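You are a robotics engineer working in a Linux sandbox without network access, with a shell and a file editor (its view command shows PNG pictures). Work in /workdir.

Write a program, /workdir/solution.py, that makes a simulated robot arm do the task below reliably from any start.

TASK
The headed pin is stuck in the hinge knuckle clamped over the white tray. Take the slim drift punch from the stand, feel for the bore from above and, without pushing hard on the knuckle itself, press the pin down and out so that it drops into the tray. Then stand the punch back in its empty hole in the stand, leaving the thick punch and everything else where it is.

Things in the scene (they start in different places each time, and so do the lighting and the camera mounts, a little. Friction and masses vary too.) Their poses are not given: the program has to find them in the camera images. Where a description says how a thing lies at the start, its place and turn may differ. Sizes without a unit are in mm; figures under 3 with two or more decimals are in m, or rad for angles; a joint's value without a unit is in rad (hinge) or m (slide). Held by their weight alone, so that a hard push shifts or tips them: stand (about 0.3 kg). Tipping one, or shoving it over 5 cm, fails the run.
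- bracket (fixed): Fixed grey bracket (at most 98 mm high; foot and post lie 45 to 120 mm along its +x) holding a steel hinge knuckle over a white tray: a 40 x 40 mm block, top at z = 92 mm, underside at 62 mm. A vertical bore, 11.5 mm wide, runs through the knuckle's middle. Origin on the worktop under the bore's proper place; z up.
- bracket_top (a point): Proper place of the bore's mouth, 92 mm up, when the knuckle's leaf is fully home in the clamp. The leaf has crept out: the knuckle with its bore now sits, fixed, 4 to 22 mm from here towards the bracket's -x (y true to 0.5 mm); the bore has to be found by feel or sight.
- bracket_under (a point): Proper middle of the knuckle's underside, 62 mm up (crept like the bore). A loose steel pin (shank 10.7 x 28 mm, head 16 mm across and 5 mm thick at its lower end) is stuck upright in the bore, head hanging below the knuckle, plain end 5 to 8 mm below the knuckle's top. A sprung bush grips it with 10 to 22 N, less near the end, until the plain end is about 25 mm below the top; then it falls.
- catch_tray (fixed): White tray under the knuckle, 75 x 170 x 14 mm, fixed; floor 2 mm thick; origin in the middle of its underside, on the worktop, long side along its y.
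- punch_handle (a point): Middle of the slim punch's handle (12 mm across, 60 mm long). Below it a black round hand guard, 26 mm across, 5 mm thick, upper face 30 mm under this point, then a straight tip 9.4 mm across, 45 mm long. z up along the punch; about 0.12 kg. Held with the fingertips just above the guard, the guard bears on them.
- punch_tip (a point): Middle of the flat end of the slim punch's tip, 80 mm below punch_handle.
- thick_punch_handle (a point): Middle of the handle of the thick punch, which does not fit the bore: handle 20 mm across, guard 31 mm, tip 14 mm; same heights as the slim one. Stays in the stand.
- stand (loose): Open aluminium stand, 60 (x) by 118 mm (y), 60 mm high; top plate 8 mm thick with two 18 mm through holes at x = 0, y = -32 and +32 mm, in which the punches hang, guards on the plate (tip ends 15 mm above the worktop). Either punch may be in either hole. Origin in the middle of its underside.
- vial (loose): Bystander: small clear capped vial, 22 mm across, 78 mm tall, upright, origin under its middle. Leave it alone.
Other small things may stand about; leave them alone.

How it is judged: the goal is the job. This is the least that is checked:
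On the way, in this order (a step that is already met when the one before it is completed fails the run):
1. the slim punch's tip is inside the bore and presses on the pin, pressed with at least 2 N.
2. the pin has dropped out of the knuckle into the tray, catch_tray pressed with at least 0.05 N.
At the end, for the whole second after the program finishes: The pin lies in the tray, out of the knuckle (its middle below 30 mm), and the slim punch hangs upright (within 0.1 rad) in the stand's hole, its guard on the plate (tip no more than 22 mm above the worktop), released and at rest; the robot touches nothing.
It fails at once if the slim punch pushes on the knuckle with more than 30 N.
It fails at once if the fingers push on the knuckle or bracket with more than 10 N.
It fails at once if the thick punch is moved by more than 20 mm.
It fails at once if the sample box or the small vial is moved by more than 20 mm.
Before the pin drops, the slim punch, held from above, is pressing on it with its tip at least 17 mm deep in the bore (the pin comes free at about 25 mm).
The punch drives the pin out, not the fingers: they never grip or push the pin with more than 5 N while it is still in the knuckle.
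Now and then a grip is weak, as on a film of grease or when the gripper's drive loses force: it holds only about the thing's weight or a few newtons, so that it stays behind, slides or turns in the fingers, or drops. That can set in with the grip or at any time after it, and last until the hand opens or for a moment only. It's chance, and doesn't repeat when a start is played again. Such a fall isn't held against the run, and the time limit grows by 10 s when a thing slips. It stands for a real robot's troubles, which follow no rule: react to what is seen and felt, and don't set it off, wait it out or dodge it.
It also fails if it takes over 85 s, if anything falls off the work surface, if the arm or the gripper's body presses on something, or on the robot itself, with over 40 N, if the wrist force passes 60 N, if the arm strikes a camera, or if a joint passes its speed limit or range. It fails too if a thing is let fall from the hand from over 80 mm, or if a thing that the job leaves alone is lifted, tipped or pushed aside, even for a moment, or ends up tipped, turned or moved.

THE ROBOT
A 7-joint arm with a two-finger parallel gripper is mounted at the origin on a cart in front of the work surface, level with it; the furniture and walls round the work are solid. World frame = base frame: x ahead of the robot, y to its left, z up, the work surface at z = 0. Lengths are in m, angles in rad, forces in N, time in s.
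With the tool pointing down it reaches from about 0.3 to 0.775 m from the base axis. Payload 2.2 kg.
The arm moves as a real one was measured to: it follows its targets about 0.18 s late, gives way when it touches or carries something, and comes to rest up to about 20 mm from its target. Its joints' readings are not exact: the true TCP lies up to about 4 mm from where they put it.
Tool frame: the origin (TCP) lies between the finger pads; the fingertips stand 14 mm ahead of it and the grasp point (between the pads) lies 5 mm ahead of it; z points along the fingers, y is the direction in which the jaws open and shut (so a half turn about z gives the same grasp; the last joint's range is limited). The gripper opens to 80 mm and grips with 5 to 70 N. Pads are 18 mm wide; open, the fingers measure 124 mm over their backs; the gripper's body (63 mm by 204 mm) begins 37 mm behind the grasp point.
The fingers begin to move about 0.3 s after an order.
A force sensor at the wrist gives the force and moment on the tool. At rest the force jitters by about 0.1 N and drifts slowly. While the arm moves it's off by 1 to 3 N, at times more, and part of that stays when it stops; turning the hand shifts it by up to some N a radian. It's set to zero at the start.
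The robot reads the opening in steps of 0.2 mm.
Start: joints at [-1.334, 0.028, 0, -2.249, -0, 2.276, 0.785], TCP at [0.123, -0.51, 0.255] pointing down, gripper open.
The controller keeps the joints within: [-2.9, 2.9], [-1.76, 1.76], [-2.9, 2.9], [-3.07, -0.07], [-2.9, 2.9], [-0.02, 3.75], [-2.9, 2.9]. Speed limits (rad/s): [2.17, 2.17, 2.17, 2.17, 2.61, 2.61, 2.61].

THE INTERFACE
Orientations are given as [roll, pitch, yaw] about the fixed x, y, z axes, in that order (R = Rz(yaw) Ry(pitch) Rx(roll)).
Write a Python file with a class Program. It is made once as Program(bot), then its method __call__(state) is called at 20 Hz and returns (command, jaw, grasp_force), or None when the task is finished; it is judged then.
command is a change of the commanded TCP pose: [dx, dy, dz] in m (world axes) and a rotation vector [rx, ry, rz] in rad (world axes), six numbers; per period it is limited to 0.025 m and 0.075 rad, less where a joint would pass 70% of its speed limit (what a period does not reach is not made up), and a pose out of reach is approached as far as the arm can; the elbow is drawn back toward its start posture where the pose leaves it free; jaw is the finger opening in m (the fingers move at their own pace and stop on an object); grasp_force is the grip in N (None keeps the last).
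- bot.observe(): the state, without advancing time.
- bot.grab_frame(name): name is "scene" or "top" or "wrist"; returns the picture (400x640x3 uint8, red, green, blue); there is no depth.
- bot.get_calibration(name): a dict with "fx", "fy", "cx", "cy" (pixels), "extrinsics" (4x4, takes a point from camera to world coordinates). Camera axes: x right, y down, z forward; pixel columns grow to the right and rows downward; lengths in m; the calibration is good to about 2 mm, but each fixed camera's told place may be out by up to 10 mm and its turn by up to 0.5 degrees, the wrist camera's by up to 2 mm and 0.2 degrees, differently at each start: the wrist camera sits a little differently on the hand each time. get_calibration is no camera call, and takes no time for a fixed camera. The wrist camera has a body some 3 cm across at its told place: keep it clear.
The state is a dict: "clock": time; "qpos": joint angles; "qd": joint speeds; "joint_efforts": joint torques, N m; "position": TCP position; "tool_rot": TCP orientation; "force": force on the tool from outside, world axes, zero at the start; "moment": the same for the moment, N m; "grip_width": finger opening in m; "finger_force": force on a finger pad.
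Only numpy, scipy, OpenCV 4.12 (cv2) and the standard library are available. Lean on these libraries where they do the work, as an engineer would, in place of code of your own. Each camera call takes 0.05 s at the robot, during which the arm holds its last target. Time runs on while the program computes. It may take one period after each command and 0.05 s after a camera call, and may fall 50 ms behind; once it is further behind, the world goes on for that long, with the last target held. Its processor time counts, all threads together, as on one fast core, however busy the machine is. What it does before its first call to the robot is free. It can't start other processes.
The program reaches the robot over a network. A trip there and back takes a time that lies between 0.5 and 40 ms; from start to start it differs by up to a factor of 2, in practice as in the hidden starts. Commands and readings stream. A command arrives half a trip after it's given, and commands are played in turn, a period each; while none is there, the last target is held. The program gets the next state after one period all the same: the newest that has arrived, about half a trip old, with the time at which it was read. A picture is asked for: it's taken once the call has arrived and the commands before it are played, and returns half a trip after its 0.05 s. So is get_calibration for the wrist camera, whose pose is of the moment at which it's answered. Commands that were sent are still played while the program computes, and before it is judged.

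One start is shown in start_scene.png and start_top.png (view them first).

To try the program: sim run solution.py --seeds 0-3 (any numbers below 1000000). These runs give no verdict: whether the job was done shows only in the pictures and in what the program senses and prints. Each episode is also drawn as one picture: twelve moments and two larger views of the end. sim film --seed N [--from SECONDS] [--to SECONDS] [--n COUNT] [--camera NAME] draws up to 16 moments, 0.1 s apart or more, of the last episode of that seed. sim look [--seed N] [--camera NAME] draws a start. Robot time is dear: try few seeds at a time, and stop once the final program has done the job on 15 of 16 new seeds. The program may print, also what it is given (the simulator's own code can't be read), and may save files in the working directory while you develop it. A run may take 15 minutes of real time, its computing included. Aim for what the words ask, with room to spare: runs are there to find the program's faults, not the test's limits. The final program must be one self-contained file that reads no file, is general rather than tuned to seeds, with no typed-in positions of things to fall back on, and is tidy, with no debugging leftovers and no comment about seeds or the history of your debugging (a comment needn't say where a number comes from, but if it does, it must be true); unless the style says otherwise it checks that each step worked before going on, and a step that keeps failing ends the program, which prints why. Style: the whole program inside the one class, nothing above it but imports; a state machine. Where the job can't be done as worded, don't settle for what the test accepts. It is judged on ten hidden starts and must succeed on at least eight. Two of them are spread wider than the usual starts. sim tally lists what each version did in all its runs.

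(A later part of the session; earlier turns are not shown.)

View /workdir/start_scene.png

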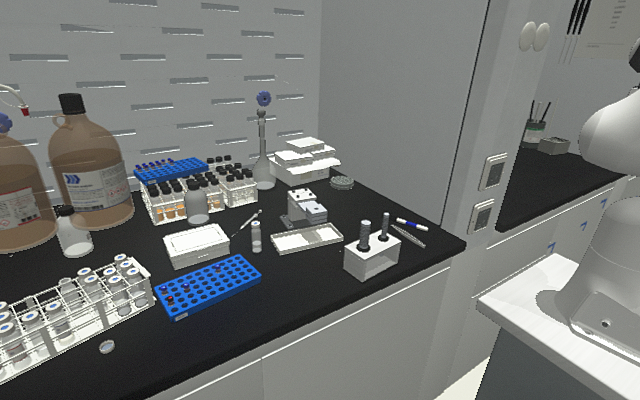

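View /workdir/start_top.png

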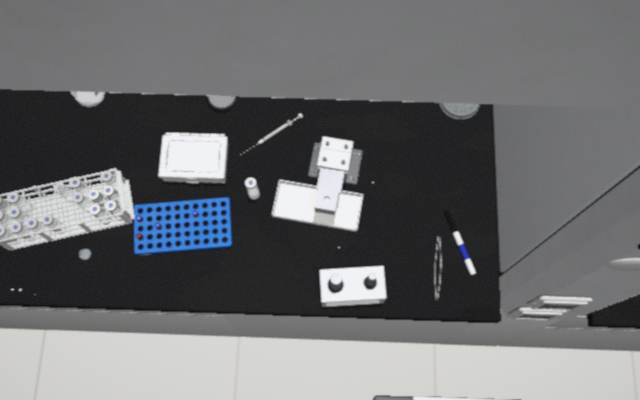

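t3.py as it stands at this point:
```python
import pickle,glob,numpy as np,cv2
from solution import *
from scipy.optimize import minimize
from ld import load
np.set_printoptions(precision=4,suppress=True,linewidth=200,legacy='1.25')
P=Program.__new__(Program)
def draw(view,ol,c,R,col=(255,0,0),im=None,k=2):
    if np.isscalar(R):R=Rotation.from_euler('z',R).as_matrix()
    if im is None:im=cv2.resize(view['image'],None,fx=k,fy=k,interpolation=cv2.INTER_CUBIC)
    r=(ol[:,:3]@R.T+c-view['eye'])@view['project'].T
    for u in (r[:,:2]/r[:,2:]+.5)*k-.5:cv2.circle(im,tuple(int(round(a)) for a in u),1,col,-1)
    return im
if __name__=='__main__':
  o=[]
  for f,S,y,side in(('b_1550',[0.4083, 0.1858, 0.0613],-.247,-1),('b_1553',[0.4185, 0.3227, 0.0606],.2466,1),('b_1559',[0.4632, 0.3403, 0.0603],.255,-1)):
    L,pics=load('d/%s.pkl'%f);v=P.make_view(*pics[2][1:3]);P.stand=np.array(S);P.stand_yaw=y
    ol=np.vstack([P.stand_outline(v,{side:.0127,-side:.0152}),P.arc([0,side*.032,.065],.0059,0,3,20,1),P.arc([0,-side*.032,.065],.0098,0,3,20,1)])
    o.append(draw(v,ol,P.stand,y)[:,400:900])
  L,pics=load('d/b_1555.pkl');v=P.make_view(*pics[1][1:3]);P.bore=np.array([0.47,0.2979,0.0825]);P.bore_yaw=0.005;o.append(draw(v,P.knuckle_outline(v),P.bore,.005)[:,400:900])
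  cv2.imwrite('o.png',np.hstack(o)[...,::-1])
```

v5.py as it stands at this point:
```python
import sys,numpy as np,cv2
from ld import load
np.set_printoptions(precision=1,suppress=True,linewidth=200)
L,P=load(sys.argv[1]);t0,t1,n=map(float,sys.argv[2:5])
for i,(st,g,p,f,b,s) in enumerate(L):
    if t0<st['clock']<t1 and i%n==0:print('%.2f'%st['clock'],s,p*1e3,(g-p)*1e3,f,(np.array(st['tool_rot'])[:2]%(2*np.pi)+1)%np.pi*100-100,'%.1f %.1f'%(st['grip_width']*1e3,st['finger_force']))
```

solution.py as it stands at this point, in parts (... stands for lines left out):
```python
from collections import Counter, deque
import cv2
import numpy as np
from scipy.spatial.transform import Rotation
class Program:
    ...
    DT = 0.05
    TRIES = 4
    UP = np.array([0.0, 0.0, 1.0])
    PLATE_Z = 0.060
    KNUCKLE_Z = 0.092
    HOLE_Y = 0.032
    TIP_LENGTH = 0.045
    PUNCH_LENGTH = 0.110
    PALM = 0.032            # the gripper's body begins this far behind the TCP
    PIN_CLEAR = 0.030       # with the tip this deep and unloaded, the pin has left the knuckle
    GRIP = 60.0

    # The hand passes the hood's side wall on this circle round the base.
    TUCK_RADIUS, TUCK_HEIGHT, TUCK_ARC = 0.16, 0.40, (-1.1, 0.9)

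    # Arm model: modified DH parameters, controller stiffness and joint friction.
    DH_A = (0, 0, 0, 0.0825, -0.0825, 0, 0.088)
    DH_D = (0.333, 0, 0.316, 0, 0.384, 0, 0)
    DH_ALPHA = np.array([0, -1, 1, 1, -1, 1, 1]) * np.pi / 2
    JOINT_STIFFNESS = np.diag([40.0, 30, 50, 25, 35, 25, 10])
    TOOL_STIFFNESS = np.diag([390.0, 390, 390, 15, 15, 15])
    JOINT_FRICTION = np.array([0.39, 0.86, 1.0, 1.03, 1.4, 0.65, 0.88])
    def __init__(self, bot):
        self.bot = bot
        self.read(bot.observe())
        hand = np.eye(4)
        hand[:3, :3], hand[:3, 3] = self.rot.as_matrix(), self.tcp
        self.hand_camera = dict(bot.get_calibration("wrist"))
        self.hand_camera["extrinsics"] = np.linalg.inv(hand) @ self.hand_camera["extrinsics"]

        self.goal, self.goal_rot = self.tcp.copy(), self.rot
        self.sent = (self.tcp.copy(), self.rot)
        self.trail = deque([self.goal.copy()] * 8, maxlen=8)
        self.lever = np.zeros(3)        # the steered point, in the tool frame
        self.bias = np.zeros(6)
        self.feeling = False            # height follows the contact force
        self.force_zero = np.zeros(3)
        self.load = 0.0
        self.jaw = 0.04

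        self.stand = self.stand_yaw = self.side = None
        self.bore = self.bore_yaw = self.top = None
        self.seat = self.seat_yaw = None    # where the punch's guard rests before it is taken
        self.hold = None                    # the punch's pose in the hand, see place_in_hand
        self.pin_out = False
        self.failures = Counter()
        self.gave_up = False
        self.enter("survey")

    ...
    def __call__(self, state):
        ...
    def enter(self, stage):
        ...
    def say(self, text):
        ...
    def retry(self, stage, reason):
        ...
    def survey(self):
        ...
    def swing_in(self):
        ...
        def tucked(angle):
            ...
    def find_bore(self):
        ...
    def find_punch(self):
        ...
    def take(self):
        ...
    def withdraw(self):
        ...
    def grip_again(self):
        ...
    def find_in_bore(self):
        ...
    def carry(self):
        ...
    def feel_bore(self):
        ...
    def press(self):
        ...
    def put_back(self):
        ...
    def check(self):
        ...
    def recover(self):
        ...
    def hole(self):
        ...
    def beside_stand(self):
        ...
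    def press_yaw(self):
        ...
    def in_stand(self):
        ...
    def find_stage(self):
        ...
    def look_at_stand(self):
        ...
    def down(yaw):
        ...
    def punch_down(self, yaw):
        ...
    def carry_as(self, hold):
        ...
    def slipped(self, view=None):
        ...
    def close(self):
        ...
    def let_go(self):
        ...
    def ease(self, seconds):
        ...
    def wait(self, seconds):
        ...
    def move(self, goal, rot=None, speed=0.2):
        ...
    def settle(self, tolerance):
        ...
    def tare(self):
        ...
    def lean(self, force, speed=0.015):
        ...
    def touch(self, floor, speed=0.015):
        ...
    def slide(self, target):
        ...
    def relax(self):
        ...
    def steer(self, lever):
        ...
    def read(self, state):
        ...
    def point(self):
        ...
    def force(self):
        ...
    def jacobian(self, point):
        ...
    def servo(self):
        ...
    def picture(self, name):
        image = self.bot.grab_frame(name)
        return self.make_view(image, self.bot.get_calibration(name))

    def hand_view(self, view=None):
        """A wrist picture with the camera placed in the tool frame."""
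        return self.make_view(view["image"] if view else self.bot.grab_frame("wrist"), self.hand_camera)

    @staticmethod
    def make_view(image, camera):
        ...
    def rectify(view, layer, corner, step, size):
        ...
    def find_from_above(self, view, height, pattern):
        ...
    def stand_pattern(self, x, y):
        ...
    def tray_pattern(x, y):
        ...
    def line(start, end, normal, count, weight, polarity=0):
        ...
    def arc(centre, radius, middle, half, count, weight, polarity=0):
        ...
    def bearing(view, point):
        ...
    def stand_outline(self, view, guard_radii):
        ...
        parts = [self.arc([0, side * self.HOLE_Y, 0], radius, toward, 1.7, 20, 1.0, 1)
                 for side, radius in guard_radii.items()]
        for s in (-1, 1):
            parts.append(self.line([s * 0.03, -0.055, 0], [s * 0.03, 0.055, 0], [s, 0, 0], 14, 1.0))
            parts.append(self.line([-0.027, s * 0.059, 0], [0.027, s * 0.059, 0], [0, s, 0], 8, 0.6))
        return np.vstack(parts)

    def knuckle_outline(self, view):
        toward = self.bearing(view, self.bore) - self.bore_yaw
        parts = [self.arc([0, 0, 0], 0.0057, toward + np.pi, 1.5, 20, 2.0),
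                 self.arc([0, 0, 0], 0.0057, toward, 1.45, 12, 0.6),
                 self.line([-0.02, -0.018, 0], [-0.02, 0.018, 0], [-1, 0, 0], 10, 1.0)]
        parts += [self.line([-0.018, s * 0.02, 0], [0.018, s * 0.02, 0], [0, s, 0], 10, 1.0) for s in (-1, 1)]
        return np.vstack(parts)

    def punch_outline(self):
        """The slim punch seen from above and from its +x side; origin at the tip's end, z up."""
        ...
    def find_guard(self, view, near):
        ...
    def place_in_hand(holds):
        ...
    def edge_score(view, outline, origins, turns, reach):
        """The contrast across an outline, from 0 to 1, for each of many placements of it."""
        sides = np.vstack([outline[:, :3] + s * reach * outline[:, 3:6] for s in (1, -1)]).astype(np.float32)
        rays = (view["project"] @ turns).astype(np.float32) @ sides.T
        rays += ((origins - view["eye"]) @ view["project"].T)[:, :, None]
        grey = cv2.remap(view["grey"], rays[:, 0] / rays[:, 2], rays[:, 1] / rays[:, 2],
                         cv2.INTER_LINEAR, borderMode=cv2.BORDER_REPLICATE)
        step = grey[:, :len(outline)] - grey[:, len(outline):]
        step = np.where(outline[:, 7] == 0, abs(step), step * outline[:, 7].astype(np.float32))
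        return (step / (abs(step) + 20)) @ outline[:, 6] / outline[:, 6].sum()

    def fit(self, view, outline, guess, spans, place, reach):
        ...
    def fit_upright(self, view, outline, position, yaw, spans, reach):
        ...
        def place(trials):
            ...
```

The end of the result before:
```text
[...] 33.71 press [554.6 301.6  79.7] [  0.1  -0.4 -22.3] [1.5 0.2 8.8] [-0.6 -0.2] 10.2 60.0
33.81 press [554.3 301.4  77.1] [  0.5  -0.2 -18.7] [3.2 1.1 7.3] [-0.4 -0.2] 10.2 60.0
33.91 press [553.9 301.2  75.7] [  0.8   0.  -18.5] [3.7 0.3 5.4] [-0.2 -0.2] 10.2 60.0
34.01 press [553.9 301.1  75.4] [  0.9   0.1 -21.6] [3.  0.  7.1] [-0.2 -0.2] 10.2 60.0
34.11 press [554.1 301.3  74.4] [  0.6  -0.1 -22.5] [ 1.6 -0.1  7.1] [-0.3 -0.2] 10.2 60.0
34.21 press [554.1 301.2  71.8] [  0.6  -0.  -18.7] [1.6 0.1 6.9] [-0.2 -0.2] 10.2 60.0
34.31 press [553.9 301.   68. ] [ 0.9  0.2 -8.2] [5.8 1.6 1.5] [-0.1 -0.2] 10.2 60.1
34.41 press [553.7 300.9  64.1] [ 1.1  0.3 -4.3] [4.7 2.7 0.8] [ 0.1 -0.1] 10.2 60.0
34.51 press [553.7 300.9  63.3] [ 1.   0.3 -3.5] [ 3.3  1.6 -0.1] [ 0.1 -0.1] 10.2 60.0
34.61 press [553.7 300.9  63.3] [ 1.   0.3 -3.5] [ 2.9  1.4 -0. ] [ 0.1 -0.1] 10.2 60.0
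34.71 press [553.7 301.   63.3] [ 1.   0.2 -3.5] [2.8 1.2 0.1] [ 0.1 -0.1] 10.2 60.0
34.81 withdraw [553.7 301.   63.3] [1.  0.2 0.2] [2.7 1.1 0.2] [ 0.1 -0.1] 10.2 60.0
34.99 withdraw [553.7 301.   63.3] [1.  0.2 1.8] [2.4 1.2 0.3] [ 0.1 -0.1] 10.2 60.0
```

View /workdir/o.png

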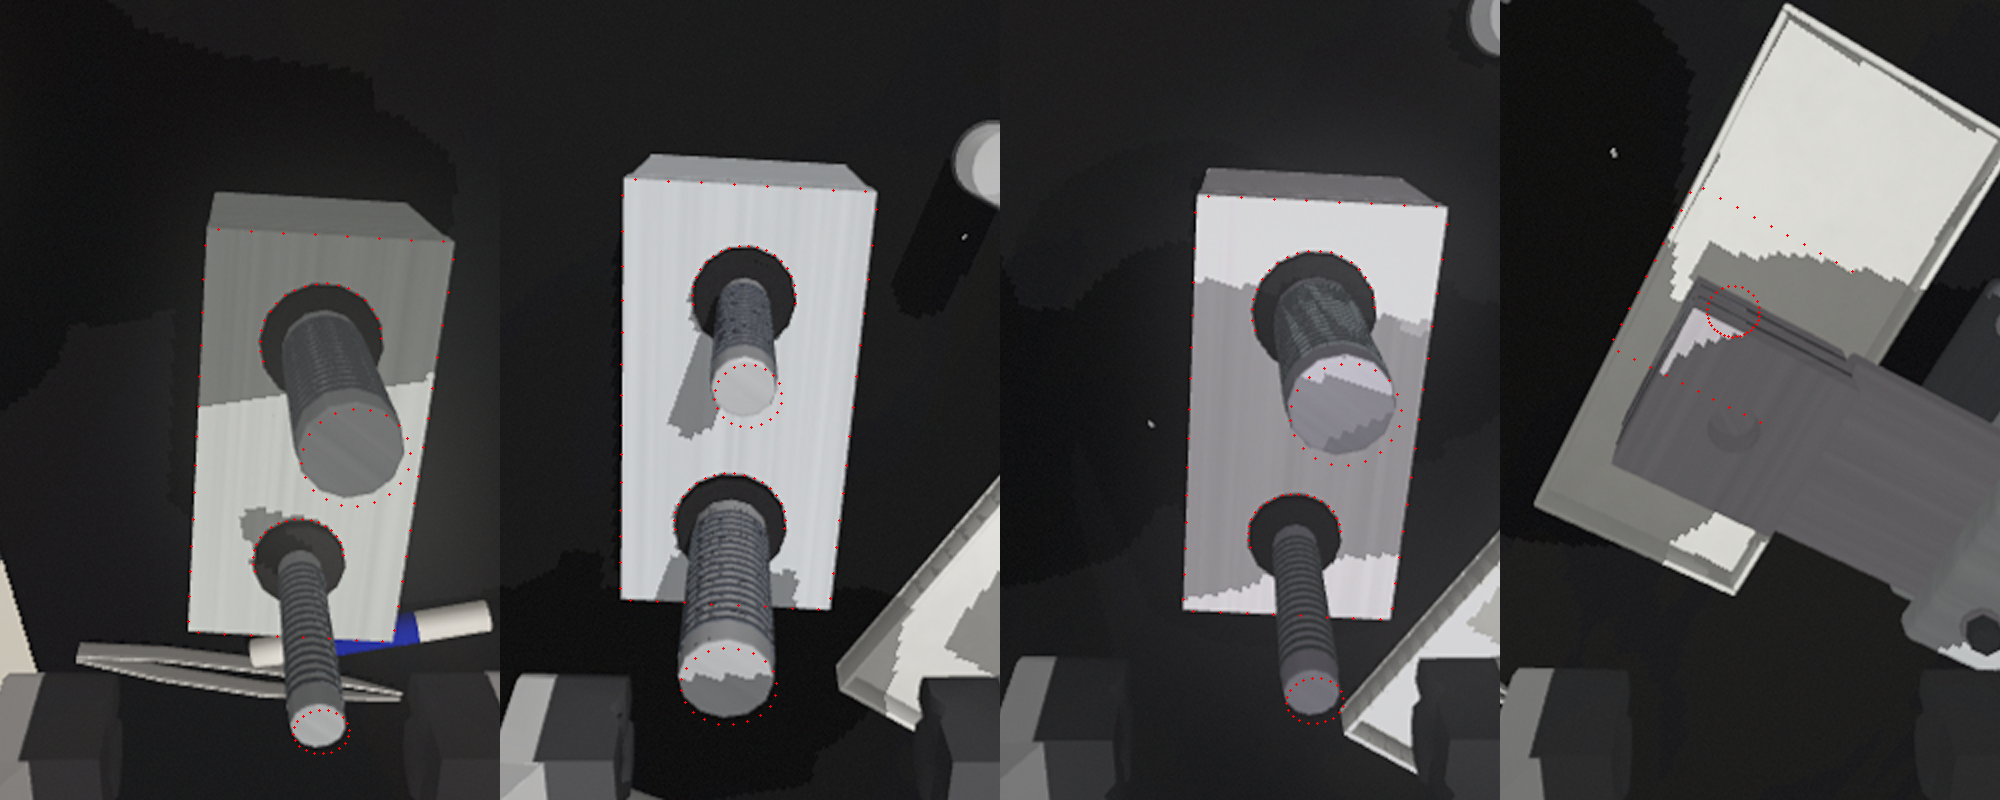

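```bash
cd /workdir; cat > t4.py <<'E'
from t3 import *
from scipy.optimize import least_squares
from scipy.ndimage import map_coordinates
V=[]
for f,S,y,side in(('p1_1233',[0.3743,0.419,0.0619],.189,-1),('p1_1234',[0.4083, 0.1858, 0.0613],-.247,-1)):
    pics=pickle.load(open('d/%s.pkl'%f,'rb'))[1]
    for k in(4,5):V.append((pics[k][1],pics[k][2],S,y,side))
for f,S,y,side in(('b_1550',[0.4083, 0.1858, 0.0613],-.247,-1),('b_1553',[0.4185, 0.3227, 0.0606],.2466,1),('b_1559',[0.4632, 0.3403, 0.0603],.255,-1),('b_1555',[0.3611, 0.3848, 0.061],-.1616,1)):
    L,pics=load('d/%s.pkl'%f);V.append((*pics[2][1:3],S,y,side))
for im,c,S,y,side in V:
    v=P.make_view(im,c);P.stand=np.array(S);P.stand_yaw=y
    ol=np.vstack([P.stand_outline(v,{side:.0127,-side:.0152}),P.arc([0,side*.032,.065],.0059,-1.57,1.7,20,1),P.arc([0,-side*.032,.065],.0098,-1.57,1.7,20,1)])
    top=ol[:,2]>.06
    def pr(x,d=0,free=1):
        p=ol[:,:3]+d*ol[:,3:6];p[top,2]+=x[6]*free
        r=(Rotation.from_rotvec([0,0,y]).apply(Rotation.from_rotvec(x[3:6]).apply(p))+S+x[:3]-v['eye'])@v['project'].T;return r[:,:2]/r[:,2:]
    for free in(0,1):
      x=np.array([0,0,0,-.02,0,0,0.])
      for it,w in enumerate((4,3,2,2)):
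        u=pr(x,0,free);t=Rotation.from_rotvec([0,0,0]);n=pr(x,.0005,free)-u;n/=np.linalg.norm(n,axis=1)[:,None]
        s=np.arange(-w,w+.01,.1);g=lambda o:map_coordinates(v['grey'],(u[:,None]+(s+o)[None,:,None]*n[:,None]).transpose(2,0,1)[::-1],order=1,mode='nearest')
        G=abs(g(.7)-g(-.7));e=u+s[G.argmax(1)][:,None]*n;ok=(G.max(1)>8)&(u[:,1]<396)
        o=least_squares(lambda x:np.r_[(((pr(x,0,free)-e)*n).sum(1))[ok],x[6]*1e-3],x,loss='soft_l1',f_scale=.4);x=o.x
      print(free,x*1e3,np.median(abs(o.fun)).round(2))
E
python3 t4.py
```

```text
0 [ -0.0459  -0.5264  -2.1197 -21.5816 -12.225   -1.3741   0.    ] 0.33
1 [ -0.1267  -0.2759  -0.7271 -15.5922 -11.8034  -1.268   -1.6666] 0.22
0 [ -0.8913   0.2096  -2.1536 -19.6998 -11.574    0.1532   0.    ] 0.41
1 [ -0.9833   0.4607  -1.015  -12.9682 -10.3965   0.3259  -1.4299] 0.26
0 [  0.3815  -0.7439  -1.5234 -20.6459 -13.7521  -0.8847   0.    ] 0.3
1 [  0.378   -0.4778  -0.5564 -14.944  -12.1246  -0.6669  -1.1786] 0.21
0 [ -0.1684   0.3337  -0.9891 -20.6386 -14.2469  -1.1774   0.    ] 0.3
1 [ -0.1848   0.4683  -0.5188 -10.0714  -9.6115   0.1201  -1.6972] 0.29
0 [  0.0534  -0.5498  -1.7901 -19.1035 -14.6621  -0.3191   0.    ] 0.3
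1 [  0.0321  -0.3057  -1.0253 -14.4597 -12.6336  -0.0565  -0.8988] 0.25
0 [  0.1421  -0.5483  -2.1441 -22.156   -9.822    0.902    0.    ] 0.4
1 [  0.0309  -0.2224  -0.5289 -16.6729  -9.6484   1.3237  -1.7009] 0.21
0 [  0.2962  -0.6048  -2.3033 -23.8434 -12.7607  -2.1807   0.    ] 0.4
1 [  0.1211  -0.3314  -1.1058 -15.7283  -9.8056  -1.8066  -1.6296] 0.29
0 [ -0.0275  -0.3359  -1.2836 -15.5052 -17.591    0.1065   0.    ] 0.31
1 [ -0.0516  -0.126   -0.2657 -10.6343 -16.2255   0.9568  -1.2578] 0.29
```

```bash
cd /workdir; python3 - <<'E'
s=open('solution.py').read()
s=s.replace('''    def knuckle_outline(self, view):
        toward = self.bearing(view, self.bore) - self.bore_yaw
        parts = [self.arc([0, 0, 0], 0.0057, toward + np.pi, 1.5, 20, 2.0),
                 self.arc([0, 0, 0], 0.0057, toward, 1.45, 12, 0.6),
''','''    def tray_outline(self):
        parts = [self.line([-0.0375, -0.08, 0], [-0.0375, 0.08, 0], [-1, 0, 0], 20, 2.0, -1)]
        for s in (-1, 1):
            parts.append(self.line([0.0375, s * 0.04, 0], [0.0375, s * 0.08, 0], [1, 0, 0], 8, 0.5, -1))
            parts.append(self.line([-0.034, s * 0.085, 0], [0.034, s * 0.085, 0], [0, s, 0], 12, 1.0, -1))
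        return np.vstack(parts)

    def bore_outline(self, view):
        """The far rim of the bore, where its wall shows darker than the knuckle's top."""
        return self.arc([0, 0, 0], 0.0057, self.bearing(view, self.bore) - self.bore_yaw + np.pi, 1.4, 24, 3.0, 1)

    def knuckle_outline(self, view):
        parts = [self.bore_outline(view),
''')
s=s.replace("(abs(step) + 20)","(abs(step) + 12)")
s=s.replace('''        image = self.bot.grab_frame(name)
        return self.make_view(image, self.bot.get_calibration(name))
''','''        image = self.bot.grab_frame(name)
        return self.make_view(image, self.calibration(name))

    def calibration(self, name):
        camera = dict(self.bot.get_calibration(name))
        if name == "wrist":
            camera["cy"] += self.WRIST_ROW_SHIFT
        return camera
''')
s=s.replace('dict(bot.get_calibration("wrist"))','self.calibration("wrist")')
s=s.replace('''    GRIP = 60.0
''','''    GRIP = 60.0
    WRIST_ROW_SHIFT = 9.0   # measured: the wrist camera shows things this many pixels lower than told
''')
open('solution.py','w').write(s)
E
cat > t5.py <<'E'
from t3 import *
import time
V=[]
for f in('p1_1233','p1_1234'):
    pics=pickle.load(open('d/%s.pkl'%f,'rb'))[1];V.append((pics[0][1:3],pics[1][1:3]))
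for f in('a_1429','a_1431','b_1550','b_1553','b_1555','b_1559'):
    L,pics=load('d/%s.pkl'%f);V.append((pics[0][1:3],pics[1][1:3]))
o=[]
for t,(im,c) in V:
    _,T,y=P.find_from_above(P.make_view(*t),.014,P.tray_pattern);v=P.make_view(im,dict(c,cy=c['cy']+9));T0=T
    T,y,s=P.fit_upright(v,P.tray_outline(),T,y,[(.036,19),(.036,19),(0,1),(.15,7)],.004)
    P.bore=np.r_[T[:2],.092];P.bore_yaw=y
    B,by,sc=P.fit_upright(v,P.knuckle_outline(v),P.bore,y,[(.027,55),(.012,25),(0,1),(0,1)],.001)
    B,by,sc=P.fit_upright(v,P.knuckle_outline(v),B,y,[(.001,5),(.001,5),(.002,3),(.02,3)],.0007)
    R=Rotation.from_euler('z',by).as_matrix()
    print((T-T0)*1e3,round(s,2),R.T@(B-T)*1e3,round(by-y,3),round(sc,2),P.edge_score(v,P.bore_outline(v),B[None],R[None],.0006))
    o.append(draw(v,P.knuckle_outline(v),B,by,im=draw(v,P.tray_outline(),T,y))[:700,400:900])
cv2.imwrite('o.png',np.vstack([np.hstack(o[:4]),np.hstack(o[4:])])[...,::-1])
E
python3 t5.py
```

View /workdir/o.png

```text
[1.5 1.  0. ] 0.78 [-16.9371 -14.2295  82.125 ] 0.001 0.32 [0.0112]
[ 11.5   -14.875   0.   ] 0.78 [-5.1831 -1.4031 78.    ] -0.007 0.73 [0.8423]
[1.    1.625 0.   ] 0.78 [-15.5774 -12.2524  79.8125] 0.004 0.31 [-0.0121]
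[ 10.5   -14.625   0.   ] 0.69 [-4.707  -1.4332 77.75  ] -0.004 0.75 [0.8551]
[  9.375 -15.25    0.   ] 0.78 [-4.6958 -1.3541 77.6875] 0.008 0.75 [0.8546]
[-5.375 -1.75   0.   ] 0.75 [ 1.3918 13.4534 76.    ] -0.004 0.79 [0.8243]
[3.625 9.625 0.   ] 0.75 [-8.1043 -0.517  77.875 ] -0.008 0.43 [0.3131]
[13.75 -2.75  0.  ] 0.59 [ 2.5048  1.3566 74.8125] -0.01 0.69 [0.7256]
```

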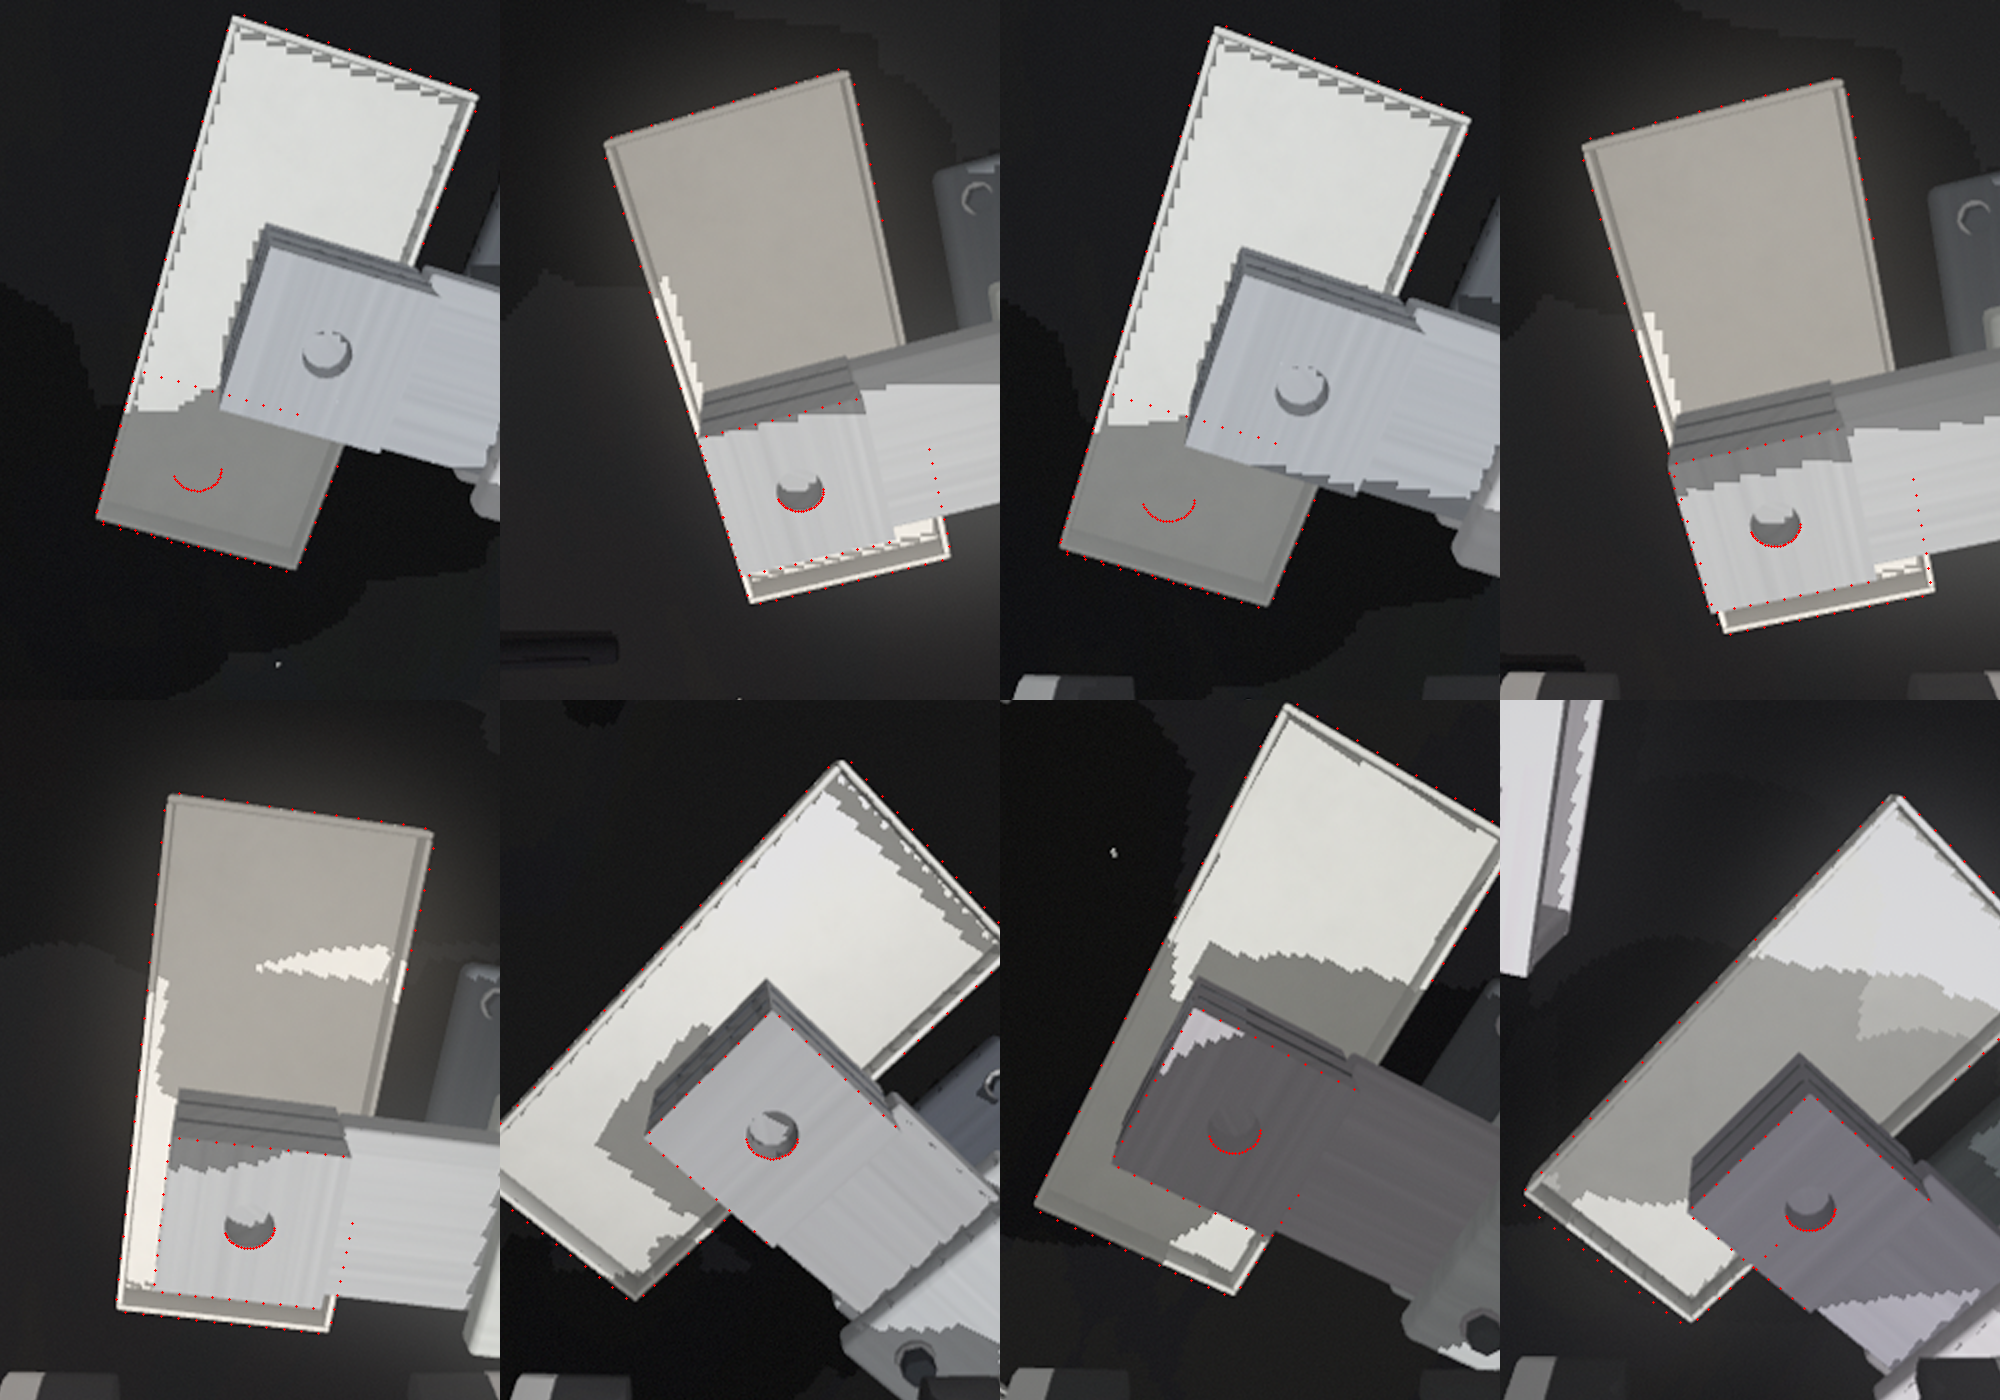

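```bash
cd /workdir; cat > t6.py <<'E'
from t3 import *
import sys
o=[]
for f,B,by in(('b_1553',[0.5572,0.2998,0.0921],-.2836),('b_1559',[0.59,0.2827,0.091],-.287),('b_1550',[0.5744,0.2033,0.093],.2325)):
  L,pics=load('d/%s.pkl'%f)
  for k,im,c,st,stage,hold in pics:
    if k=='hand' and (stage in('feel_bore','press') or stage=='withdraw' and st['position'][0]>.52):
        T=np.eye(4);T[:3,:3]=Rotation.from_euler('xyz',st['tool_rot']).as_matrix();T[:3,3]=st['position']
        v=P.make_view(im,dict(c,extrinsics=T@c['extrinsics']));P.bore=np.array(B);P.bore_yaw=by
        ol=P.knuckle_outline(v)[24:]
        b,y,s=P.fit_upright(v,ol,P.bore,by,[(.005,21),(.005,21),(0,1),(0.01,3)],.0007)
        q,Q=P.place_in_hand(hold[None]);tip=T[:3,:3]@q[0]+T[:3,3]
        print(f,stage,round(st['clock'],1),(b-B)*1e3,round(s,2),'tip-b',(tip-b)*1e3)
        if f=='b_1553':o.append(draw(v,P.punch_outline(),tip,T[:3,:3]@Q[0],im=draw(v,P.knuckle_outline(v),b,y))[300:,440:840])
cv2.imwrite('o.png',np.hstack(o)[...,::-1])
E
python3 t6.py
```

View /workdir/o.png

```text
b_1553 feel_bore 28.5 [ 0.1719 -0.625   0.    ] 0.71 tip-b [-2.7486 -8.0778 35.4851]
b_1553 feel_bore 29.8 [ 0.0781 -0.0469  0.    ] 0.72 tip-b [ 3.2131 -8.2529  9.5105]
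b_1553 press 34.8 [-1.0469  1.0156  0.    ] 0.72 tip-b [ -2.4172   0.1363 -28.8002]
b_1553 withdraw 35.6 [-0.75    1.0469  0.    ] 0.69 tip-b [ -1.5678   0.9012 -25.0968]
b_1553 withdraw 36.8 [-0.0313 -0.0312  0.    ] 0.7 tip-b [-1.5549  2.7153 12.2908]
b_1559 feel_bore 28.4 [ 0.2813 -0.1563  0.    ] 0.63 tip-b [-4.7985 -6.8116 35.7079]
b_1559 feel_bore 29.8 [0.5937 0.4375 0.    ] 0.65 tip-b [ 2.8919 -8.2087 10.1922]
b_1559 press 35.0 [-0.4688  1.5625  0.    ] 0.65 tip-b [ -2.1338   0.1571 -32.0594]
b_1559 withdraw 35.9 [-0.375   1.5938  0.    ] 0.63 tip-b [ -1.1025   0.9821 -23.8339]
b_1559 withdraw 37.1 [0.2656 0.4062 0.    ] 0.65 tip-b [-2.098   2.032  11.8816]
b_1550 feel_bore 19.0 [ 0.1875 -1.8594  0.    ] 0.56 tip-b [-6.3083  0.176  34.8602]
b_1550 feel_bore 20.2 [ 0.8906 -0.5     0.    ] 0.62 tip-b [ 0.41   -7.7559  9.7275]
b_1550 feel_bore 23.1 [ 0.3594 -0.25    0.    ] 0.51 tip-b [-1.6123  1.8327 -2.7135]
b_1550 press 25.5 [-5.1094 -0.5938  0.    ] 0.69 tip-b [  2.8984   1.9272 -32.091 ]
b_1550 withdraw 26.3 [-5.125  -0.7031  0.    ] 0.62 tip-b [  5.4602   3.08   -22.4453]
b_1550 withdraw 27.5 [ 0.7812 -0.6406  0.    ] 0.61 tip-b [-2.5508  2.4168 12.6444]
```

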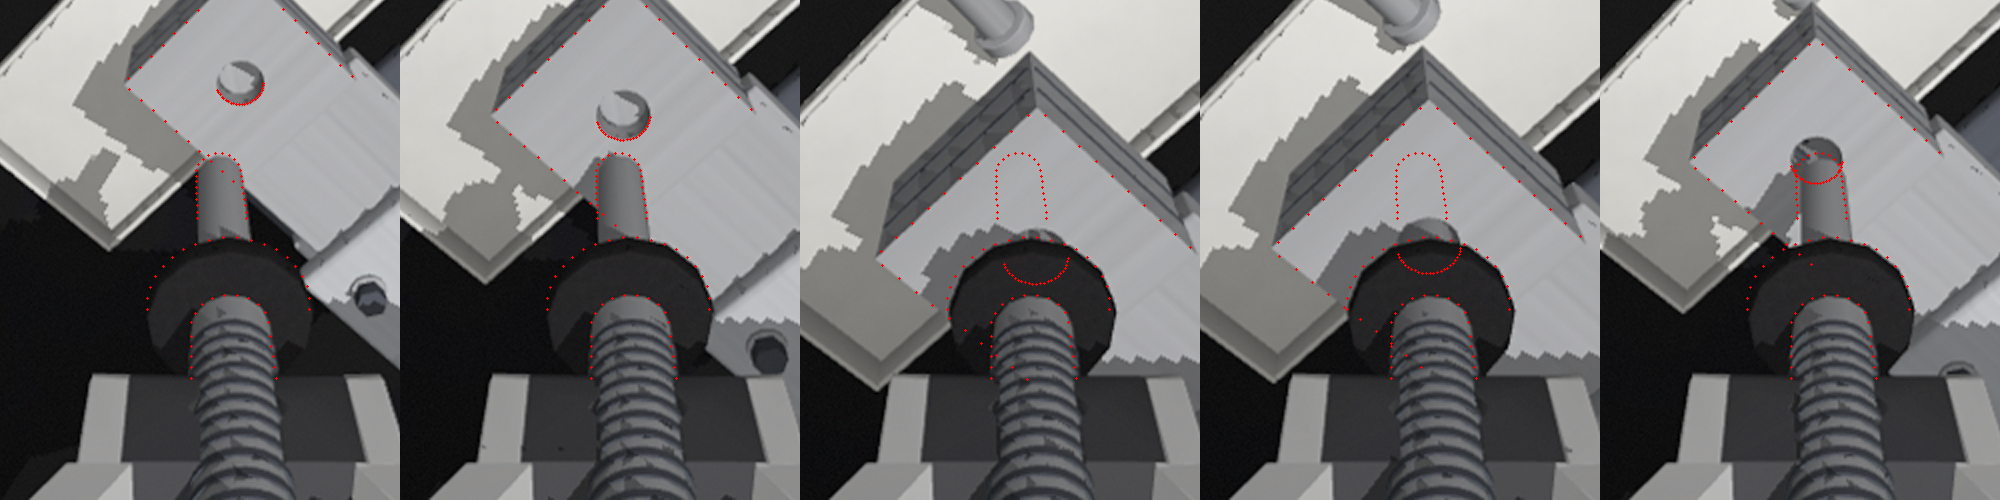

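```bash
cd /workdir; python3 v5.py d/b_1553.pkl 14.0 17.2 2; python3 v5.py d/b_1559.pkl 14.4 17.5 2; python3 v5.py d/a_1431.pkl 15.1 15.7 1;python3 v5.py d/a_1431.pkl 28 37 10
```

```text
14.04 take [411.1 354.2  91.9] [-0.6 -0.5 -0.1] [-0.2  0.   1.3] [-0.2 -0.1] 40.0 0.0
14.14 take [411.1 354.2  91.9] [-0.6 -0.5 -0.1] [-0.2  0.1  1.5] [-0.2 -0.1] 40.0 0.0
14.24 take [411.1 354.2  91.9] [-0.6 -0.5 -0.1] [-0.2  0.1  1.4] [-0.2 -0.1] 35.9 0.0
14.34 take [411.1 354.2  91.9] [-0.6 -0.5 -0.1] [-0.1  0.1  1.3] [-0.2 -0.1] 26.8 0.0
14.44 take [411.1 354.2  91.9] [-0.6 -0.5 -0.1] [-0.7 -0.1  3.6] [-0.2 -0.1] 16.8 1.9
14.54 take [410.9 354.2  92. ] [-0.4 -0.5 -0.2] [-0.4  0.1 -1.8] [-0.2 -0.1] 10.4 59.6
14.64 withdraw [410.9 356.8  15.6] [-0.3 -0.4  0.3] [0.2 0.8 0.7] [-0.2 -0. ] 10.2 59.7
14.82 withdraw [411.  356.8  15.7] [-0.5 -0.3  2.6] [0.2 0.6 1.7] [-0.2 -0. ] 11.1 15.3
14.92 withdraw [411.  356.8  15.7] [-0.5 -0.3  6.9] [0.2 0.7 0.4] [-0.2 -0. ] 11.1 15.2
15.02 withdraw [411.1 356.8  15.8] [-0.5 -0.4 12.1] [ 0.   0.5 -1.1] [-0.2 -0. ] 11.1 15.2
15.12 withdraw [411.2 356.9  16.4] [-0.7 -0.5 16.4] [-0.4  0.5 -1.5] [-0.3 -0.1] 11.1 15.2
15.22 withdraw [411.3 357.1  18.8] [-0.8 -0.6 17.5] [-0.1  0.7 -2. ] [-0.2 -0.1] 11.1 15.2
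15.32 withdraw [411.6 357.2  23.2] [-1.  -0.8 14.3] [-0.5  0.5 -0.9] [-0.2 -0.1] 11.1 15.2
15.42 withdraw [412.  357.4  28.5] [-1.4 -1.   9.1] [ 0.3  0.2 -0.8] [-0.3 -0.1] 11.1 15.2
15.52 withdraw [412.4 357.7  32.6] [-1.8 -1.2  5. ] [-0.4  0.4 -0.7] [-0.4 -0.1] 11.1 15.2
15.62 withdraw [412.6 357.8  34.7] [-2.  -1.3  2.9] [-0.2  0.2 -0.9] [-0.4 -0.1] 11.1 15.2
15.80 grip_again [412.  358.5  18.3] [-1.7 -1.3  2. ] [-0.3  0.5 -1.1] [-0.4 -0.1] 11.1 15.2
15.90 grip_again [411.7 358.4  18.3] [-1.4 -1.2  1.2] [ 0.   0.2 -0.1] [-0.4 -0.1] 11.1 15.2
16.00 grip_again [411.5 358.3  18.3] [-1.1 -1.1 -0.3] [-0.2 -0.1 -0. ] [-0.3 -0.1] 11.1 15.2
16.10 grip_again [411.4 358.2  18.3] [-1.  -1.  -1.7] [-0.1  0.2  1.6] [-0.3 -0. ] 11.1 15.2
16.20 grip_again [411.4 358.1  18.3] [-1.  -0.9 -2.8] [0.1 0.3 2.3] [-0.3 -0. ] 11.1 15.2
16.30 grip_again [411.2 354.5 111.8] [-0.7 -0.7  0. ] [0.4 0.3 2.7] [-0.3  0. ] 11.1 15.2
16.40 grip_again [411.  354.1 111.5] [-0.4 -0.4  0.3] [0.6 0.1 2.4] [-0.3  0.1] 11.1 15.2
16.50 grip_again [410.7 353.8 111.4] [-0.1 -0.1  0.4] [ 0.5 -0.   0.7] [-0.2  0.1] 11.1 15.2
16.60 grip_again [410.3 353.5 111.4] [0.3 0.2 0.4] [ 0.  -0.1  0.6] [-0.2  0.1] 11.1 15.2
16.70 grip_again [410.3 353.5 111.4] [0.3 0.3 0.3] [0.1 0.1 1.3] [-0.2  0.1] 15.2 0.0
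16.80 grip_again [410.3 353.5 111.4] [0.3 0.3 0.4] [ 0.1 -0.1  1.2] [-0.2  0.1] 24.5 0.0
16.90 grip_again [410.3 353.5 111.4] [0.3 0.2 0.8] [ 0.1 -0.1  1.3] [-0.2  0.1] 34.3 0.0
17.00 grip_again [410.3 353.5 111.4] [0.3 0.3 4.3] [ 0.1 -0.2  1.1] [-0.2  0.1] 39.3 0.0
17.10 grip_again [410.3 353.5 111.7] [ 0.2  0.2 10.5] [0.2 0.2 0.8] [-0.2  0.1] 40.0 0.0
14.41 take [471.3 309.7  91.9] [-0.2 -0.5 -0.1] [ 0.  -0.   1.9] [-0.3  0.4] 40.0 0.0
14.51 take [471.3 309.8  91.9] [-0.1 -0.5 -0.1] [-0.  -0.1  1.9] [-0.3  0.4] 39.3 0.0
14.61 take [471.3 309.8  91.9] [-0.1 -0.5 -0.1] [-0.  -0.1  1.9] [-0.3  0.4] 31.6 0.0
14.71 take [471.3 309.8  91.9] [-0.1 -0.6 -0.1] [-0.1 -0.   1.8] [-0.3  0.3] 21.8 0.0
14.81 take [471.3 309.8  91.9] [-0.1 -0.6 -0.1] [-1.  -0.8  2.5] [-0.3  0.3] 11.8 1.4
14.91 take [471.3 309.8  91.9] [-0.1 -0.6 -0.1] [0.2 0.1 0.5] [-0.3  0.3] 10.2 60.0
15.08 withdraw [470.8 313.   15.4] [-0.4 -0.4  1.2] [0.7 0.1 1.7] [-0.2  0.3] 11.3 11.7
15.18 withdraw [470.9 313.   15.4] [-0.4 -0.4  4.6] [0.6 0.1 0.8] [-0.3  0.3] 11.3 10.6
15.28 withdraw [470.9 313.   15.5] [-0.4 -0.4  9.5] [ 0.5 -0.  -0.1] [-0.3  0.3] 11.3 10.6
15.38 withdraw [471.  313.1  15.8] [-0.6 -0.5 14.4] [ 0.3  0.1 -1.1] [-0.3  0.3] 11.3 10.6
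15.48 withdraw [471.5 313.4  17.4] [-1.  -0.8 17.1] [-0.2 -0.  -1.4] [-0.5  0.2] 11.3 10.6
15.58 withdraw [471.8 313.6  21.1] [-1.3 -1.  15.8] [-0.1 -0.1 -1.4] [-0.5  0.2] 11.3 10.6
15.68 withdraw [472.1 313.8  26.3] [-1.6 -1.2 11. ] [-0.2 -0.3 -0.9] [-0.5  0.2] 11.3 10.6
15.78 withdraw [472.5 314.1  31.2] [-2.  -1.5  6.1] [-0.2 -0.2 -0.7] [-0.6  0.2] 11.3 10.6
15.88 withdraw [472.7 314.3  34.2] [-2.3 -1.7  3.1] [ 0.  -0.5 -0.5] [-0.7  0.1] 11.3 10.6
15.98 grip_again [473.4 312.2  15.4] [-2.4 -1.7  1.8] [-0.1 -0.  -1.2] [-0.6  0.1] 11.3 10.6
16.16 grip_again [473.3 312.2  15.8] [-2.3 -1.7  1.4] [ 0.1  0.1 -1.1] [-0.6  0.1] 11.3 10.6
16.26 grip_again [473.1 312.   15.8] [-2.1 -1.6 -0.1] [ 0. -0. -0.] [-0.6  0.1] 11.3 10.6
16.36 grip_again [472.7 311.8  15.7] [-1.7 -1.3 -1.5] [-0.1 -0.   1.5] [-0.6  0.1] 11.3 10.6
16.46 grip_again [472.7 311.8  15.7] [-1.7 -1.3 -2.9] [ 0.2 -0.1  1.6] [-0.6  0.1] 11.3 10.6
16.56 grip_again [472.4 311.7  15.5] [-1.4 -1.2 -4.1] [ 0.3 -0.1  1.8] [-0.5  0.1] 11.3 10.6
16.66 grip_again [471.7 311.2  15. ] [-0.7 -0.7 -5. ] [0.6 0.1 1.7] [-0.4  0.1] 11.3 10.6
16.76 grip_again [470.7 310.5  14.2] [ 0.3 -0.  -5.5] [0.7 0.2 1.7] [-0.2  0.2] 11.3 10.6
16.86 grip_again [469.8 309.9  13.5] [ 1.2  0.6 -6.2] [0.3 0.1 1.7] [0.  0.3] 11.3 10.6
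16.96 grip_again [469.8 309.8  13.5] [ 1.2  0.6 -7.5] [ 0.1 -0.1  1.9] [0.  0.3] 11.3 10.6
17.06 grip_again [469.7 309.8  13.3] [ 1.3  0.7 -8.7] [0.4 0.1 1.9] [0.1 0.3] 11.3 10.6
17.16 grip_again [469.5 309.6  12.8] [ 1.5  0.9 -9.5] [0.2 0.1 2.1] [0.1 0.3] 11.3 10.6
17.26 grip_again [469.4 308.4 108.4] [ 1.7  0.8 -0. ] [ 0.5 -0.2  1.9] [0.3 0.4] 11.3 10.6
17.36 grip_again [469.2 308.2 107.2] [2.  1.1 1.3] [0.6 0.4 2.1] [0.4 0.4] 11.3 10.6
17.46 grip_again [469.1 308.1 106.9] [2.  1.1 1.5] [0.3 0.  1. ] [0.5 0.4] 11.3 10.6
15.12  [400.5 155.1  91.9] [-0.  -0.2 -0.1] [0.2 0.1 1.1] [-0.2 -0.2] 10.4 50.0
15.18  [400.5 155.1  91.9] [-0.  -0.2 -0.1] [0.2 0.2 1.1] [-0.2 -0.2] 10.4 50.0
15.22  [400.5 155.1  91.9] [-0.  -0.2 -0.1] [0.2 0.2 1.1] [-0.2 -0.2] 10.4 50.0
15.28  [400.5 155.1  91.9] [-0.  -0.2 -0.1] [0. 0. 1.] [-0.2 -0.2] 10.7 35.1
15.32  [400.5 155.1  91.9] [-0.  -0.2 -0.1] [0.1 0.1 1.3] [-0.2 -0.2] 10.9 26.0
15.38  [400.5 155.1  91.9] [-0.  -0.2 -0.1] [0.  0.  1.3] [-0.2 -0.2] 10.9 25.1
15.43  [400.4 154.9  16.2] [-0.2 -0.3  0.2] [0.  0.  1.4] [-0.2 -0.2] 10.9 25.0
15.56  [400.4 154.9  16.2] [-0.2 -0.3  1.2] [-0.   0.   1.4] [-0.2 -0.2] 10.9 25.0
15.61  [400.4 154.9  16.2] [-0.2 -0.3  2.9] [-0.   0.1  1.4] [-0.1 -0.2] 10.9 25.0
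15.66  [400.4 154.9  16.2] [-0.2 -0.3  5.1] [-0.   0.1  1.4] [-0.1 -0.2] 10.9 25.0
28.36  [574.7 204.5  94.1] [-0.5 -0.5  5.8] [ 0.4  0.2 -0.2] [-0.3 -0.4] 10.9 25.0
28.86  [577.2 205.5 109.2] [-3.  -1.5 17.8] [ 0.1  0.5 -0.1] [ 0.3 -0.3] 10.9 25.0
29.36  [574.8 204.8 134.2] [-0.6 -0.7  5.3] [ 0.   0.2 -0. ] [ 0.  -0.4] 10.9 25.0
29.95  [576.9 205.6 145.2] [-20.6  -6.6  -0.8] [ 0.5  0.4 -0.3] [-0.1 -0.4] 10.9 25.0
30.45  [520.6 190.8 142.7] [-66.6 -20.7  -0.4] [ 1.9  0.9 -0.1] [1.4 0.6] 10.9 25.0
30.95  [419.  159.6 144.3] [-18.5  -4.7  -4.1] [ 1.5  0.3 -0.7] [0.9 1.8] 10.9 25.0
31.45  [400.1 153.1 119.4] [  0.4   1.8 -44.2] [1.1 0.9 0.8] [-0.7  0.5] 10.9 25.0
31.95  [397.1 152.2  72.2] [ 3.4  2.7 -1. ] [ 1.6  1.5 -0.3] [0.5 1.4] 10.9 25.0
32.45  [400.4 153.5  74.2] [ 0.   1.4 -3. ] [ 1.5  1.2 -0.1] [-0.  1.] 10.9 25.0
32.95  [401.4 154.7  72.1] [-1.   0.2 -0.9] [1.5 1.2 0.2] [-0.4  0.7] 10.9 25.0
33.53  [402.2 155.2  66.9] [ -1.7  -0.3 -15.8] [0.9 1.4 0.2] [-0.6  0.5] 10.9 25.0
34.03  [400.6 154.9  35.4] [ -0.2  -0.  -10.3] [ 1.7  0.7 -0.6] [-0.5  0.5] 10.9 25.0
34.53  [399.5 154.8  22.8] [ 0.9  0.1 -2.4] [0.2 0.1 0.5] [-0.   0.7] 10.9 25.0
35.03  [400.  155.1  16.6] [ 0.5 -0.2 -3.6] [ 0.2 -0.2  0.3] [-0.1  0.5] 10.9 25.0
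35.53  [401.3 155.6  16.2] [-0.9 -0.7  0. ] [-0.4  0.   3.3] [-0.4  0.2] 10.9 25.0
36.03  [401.3 155.7  16.2] [-0.9 -0.8 -0. ] [-0.3  0.1  3.4] [-0.4  0.1] 39.7 0.0
36.53  [401.8 155.9  30.6] [-1.4 -1.  53.1] [ 0.3  0.5 -0.1] [-0.2  0.2] 40.0 0.0
```

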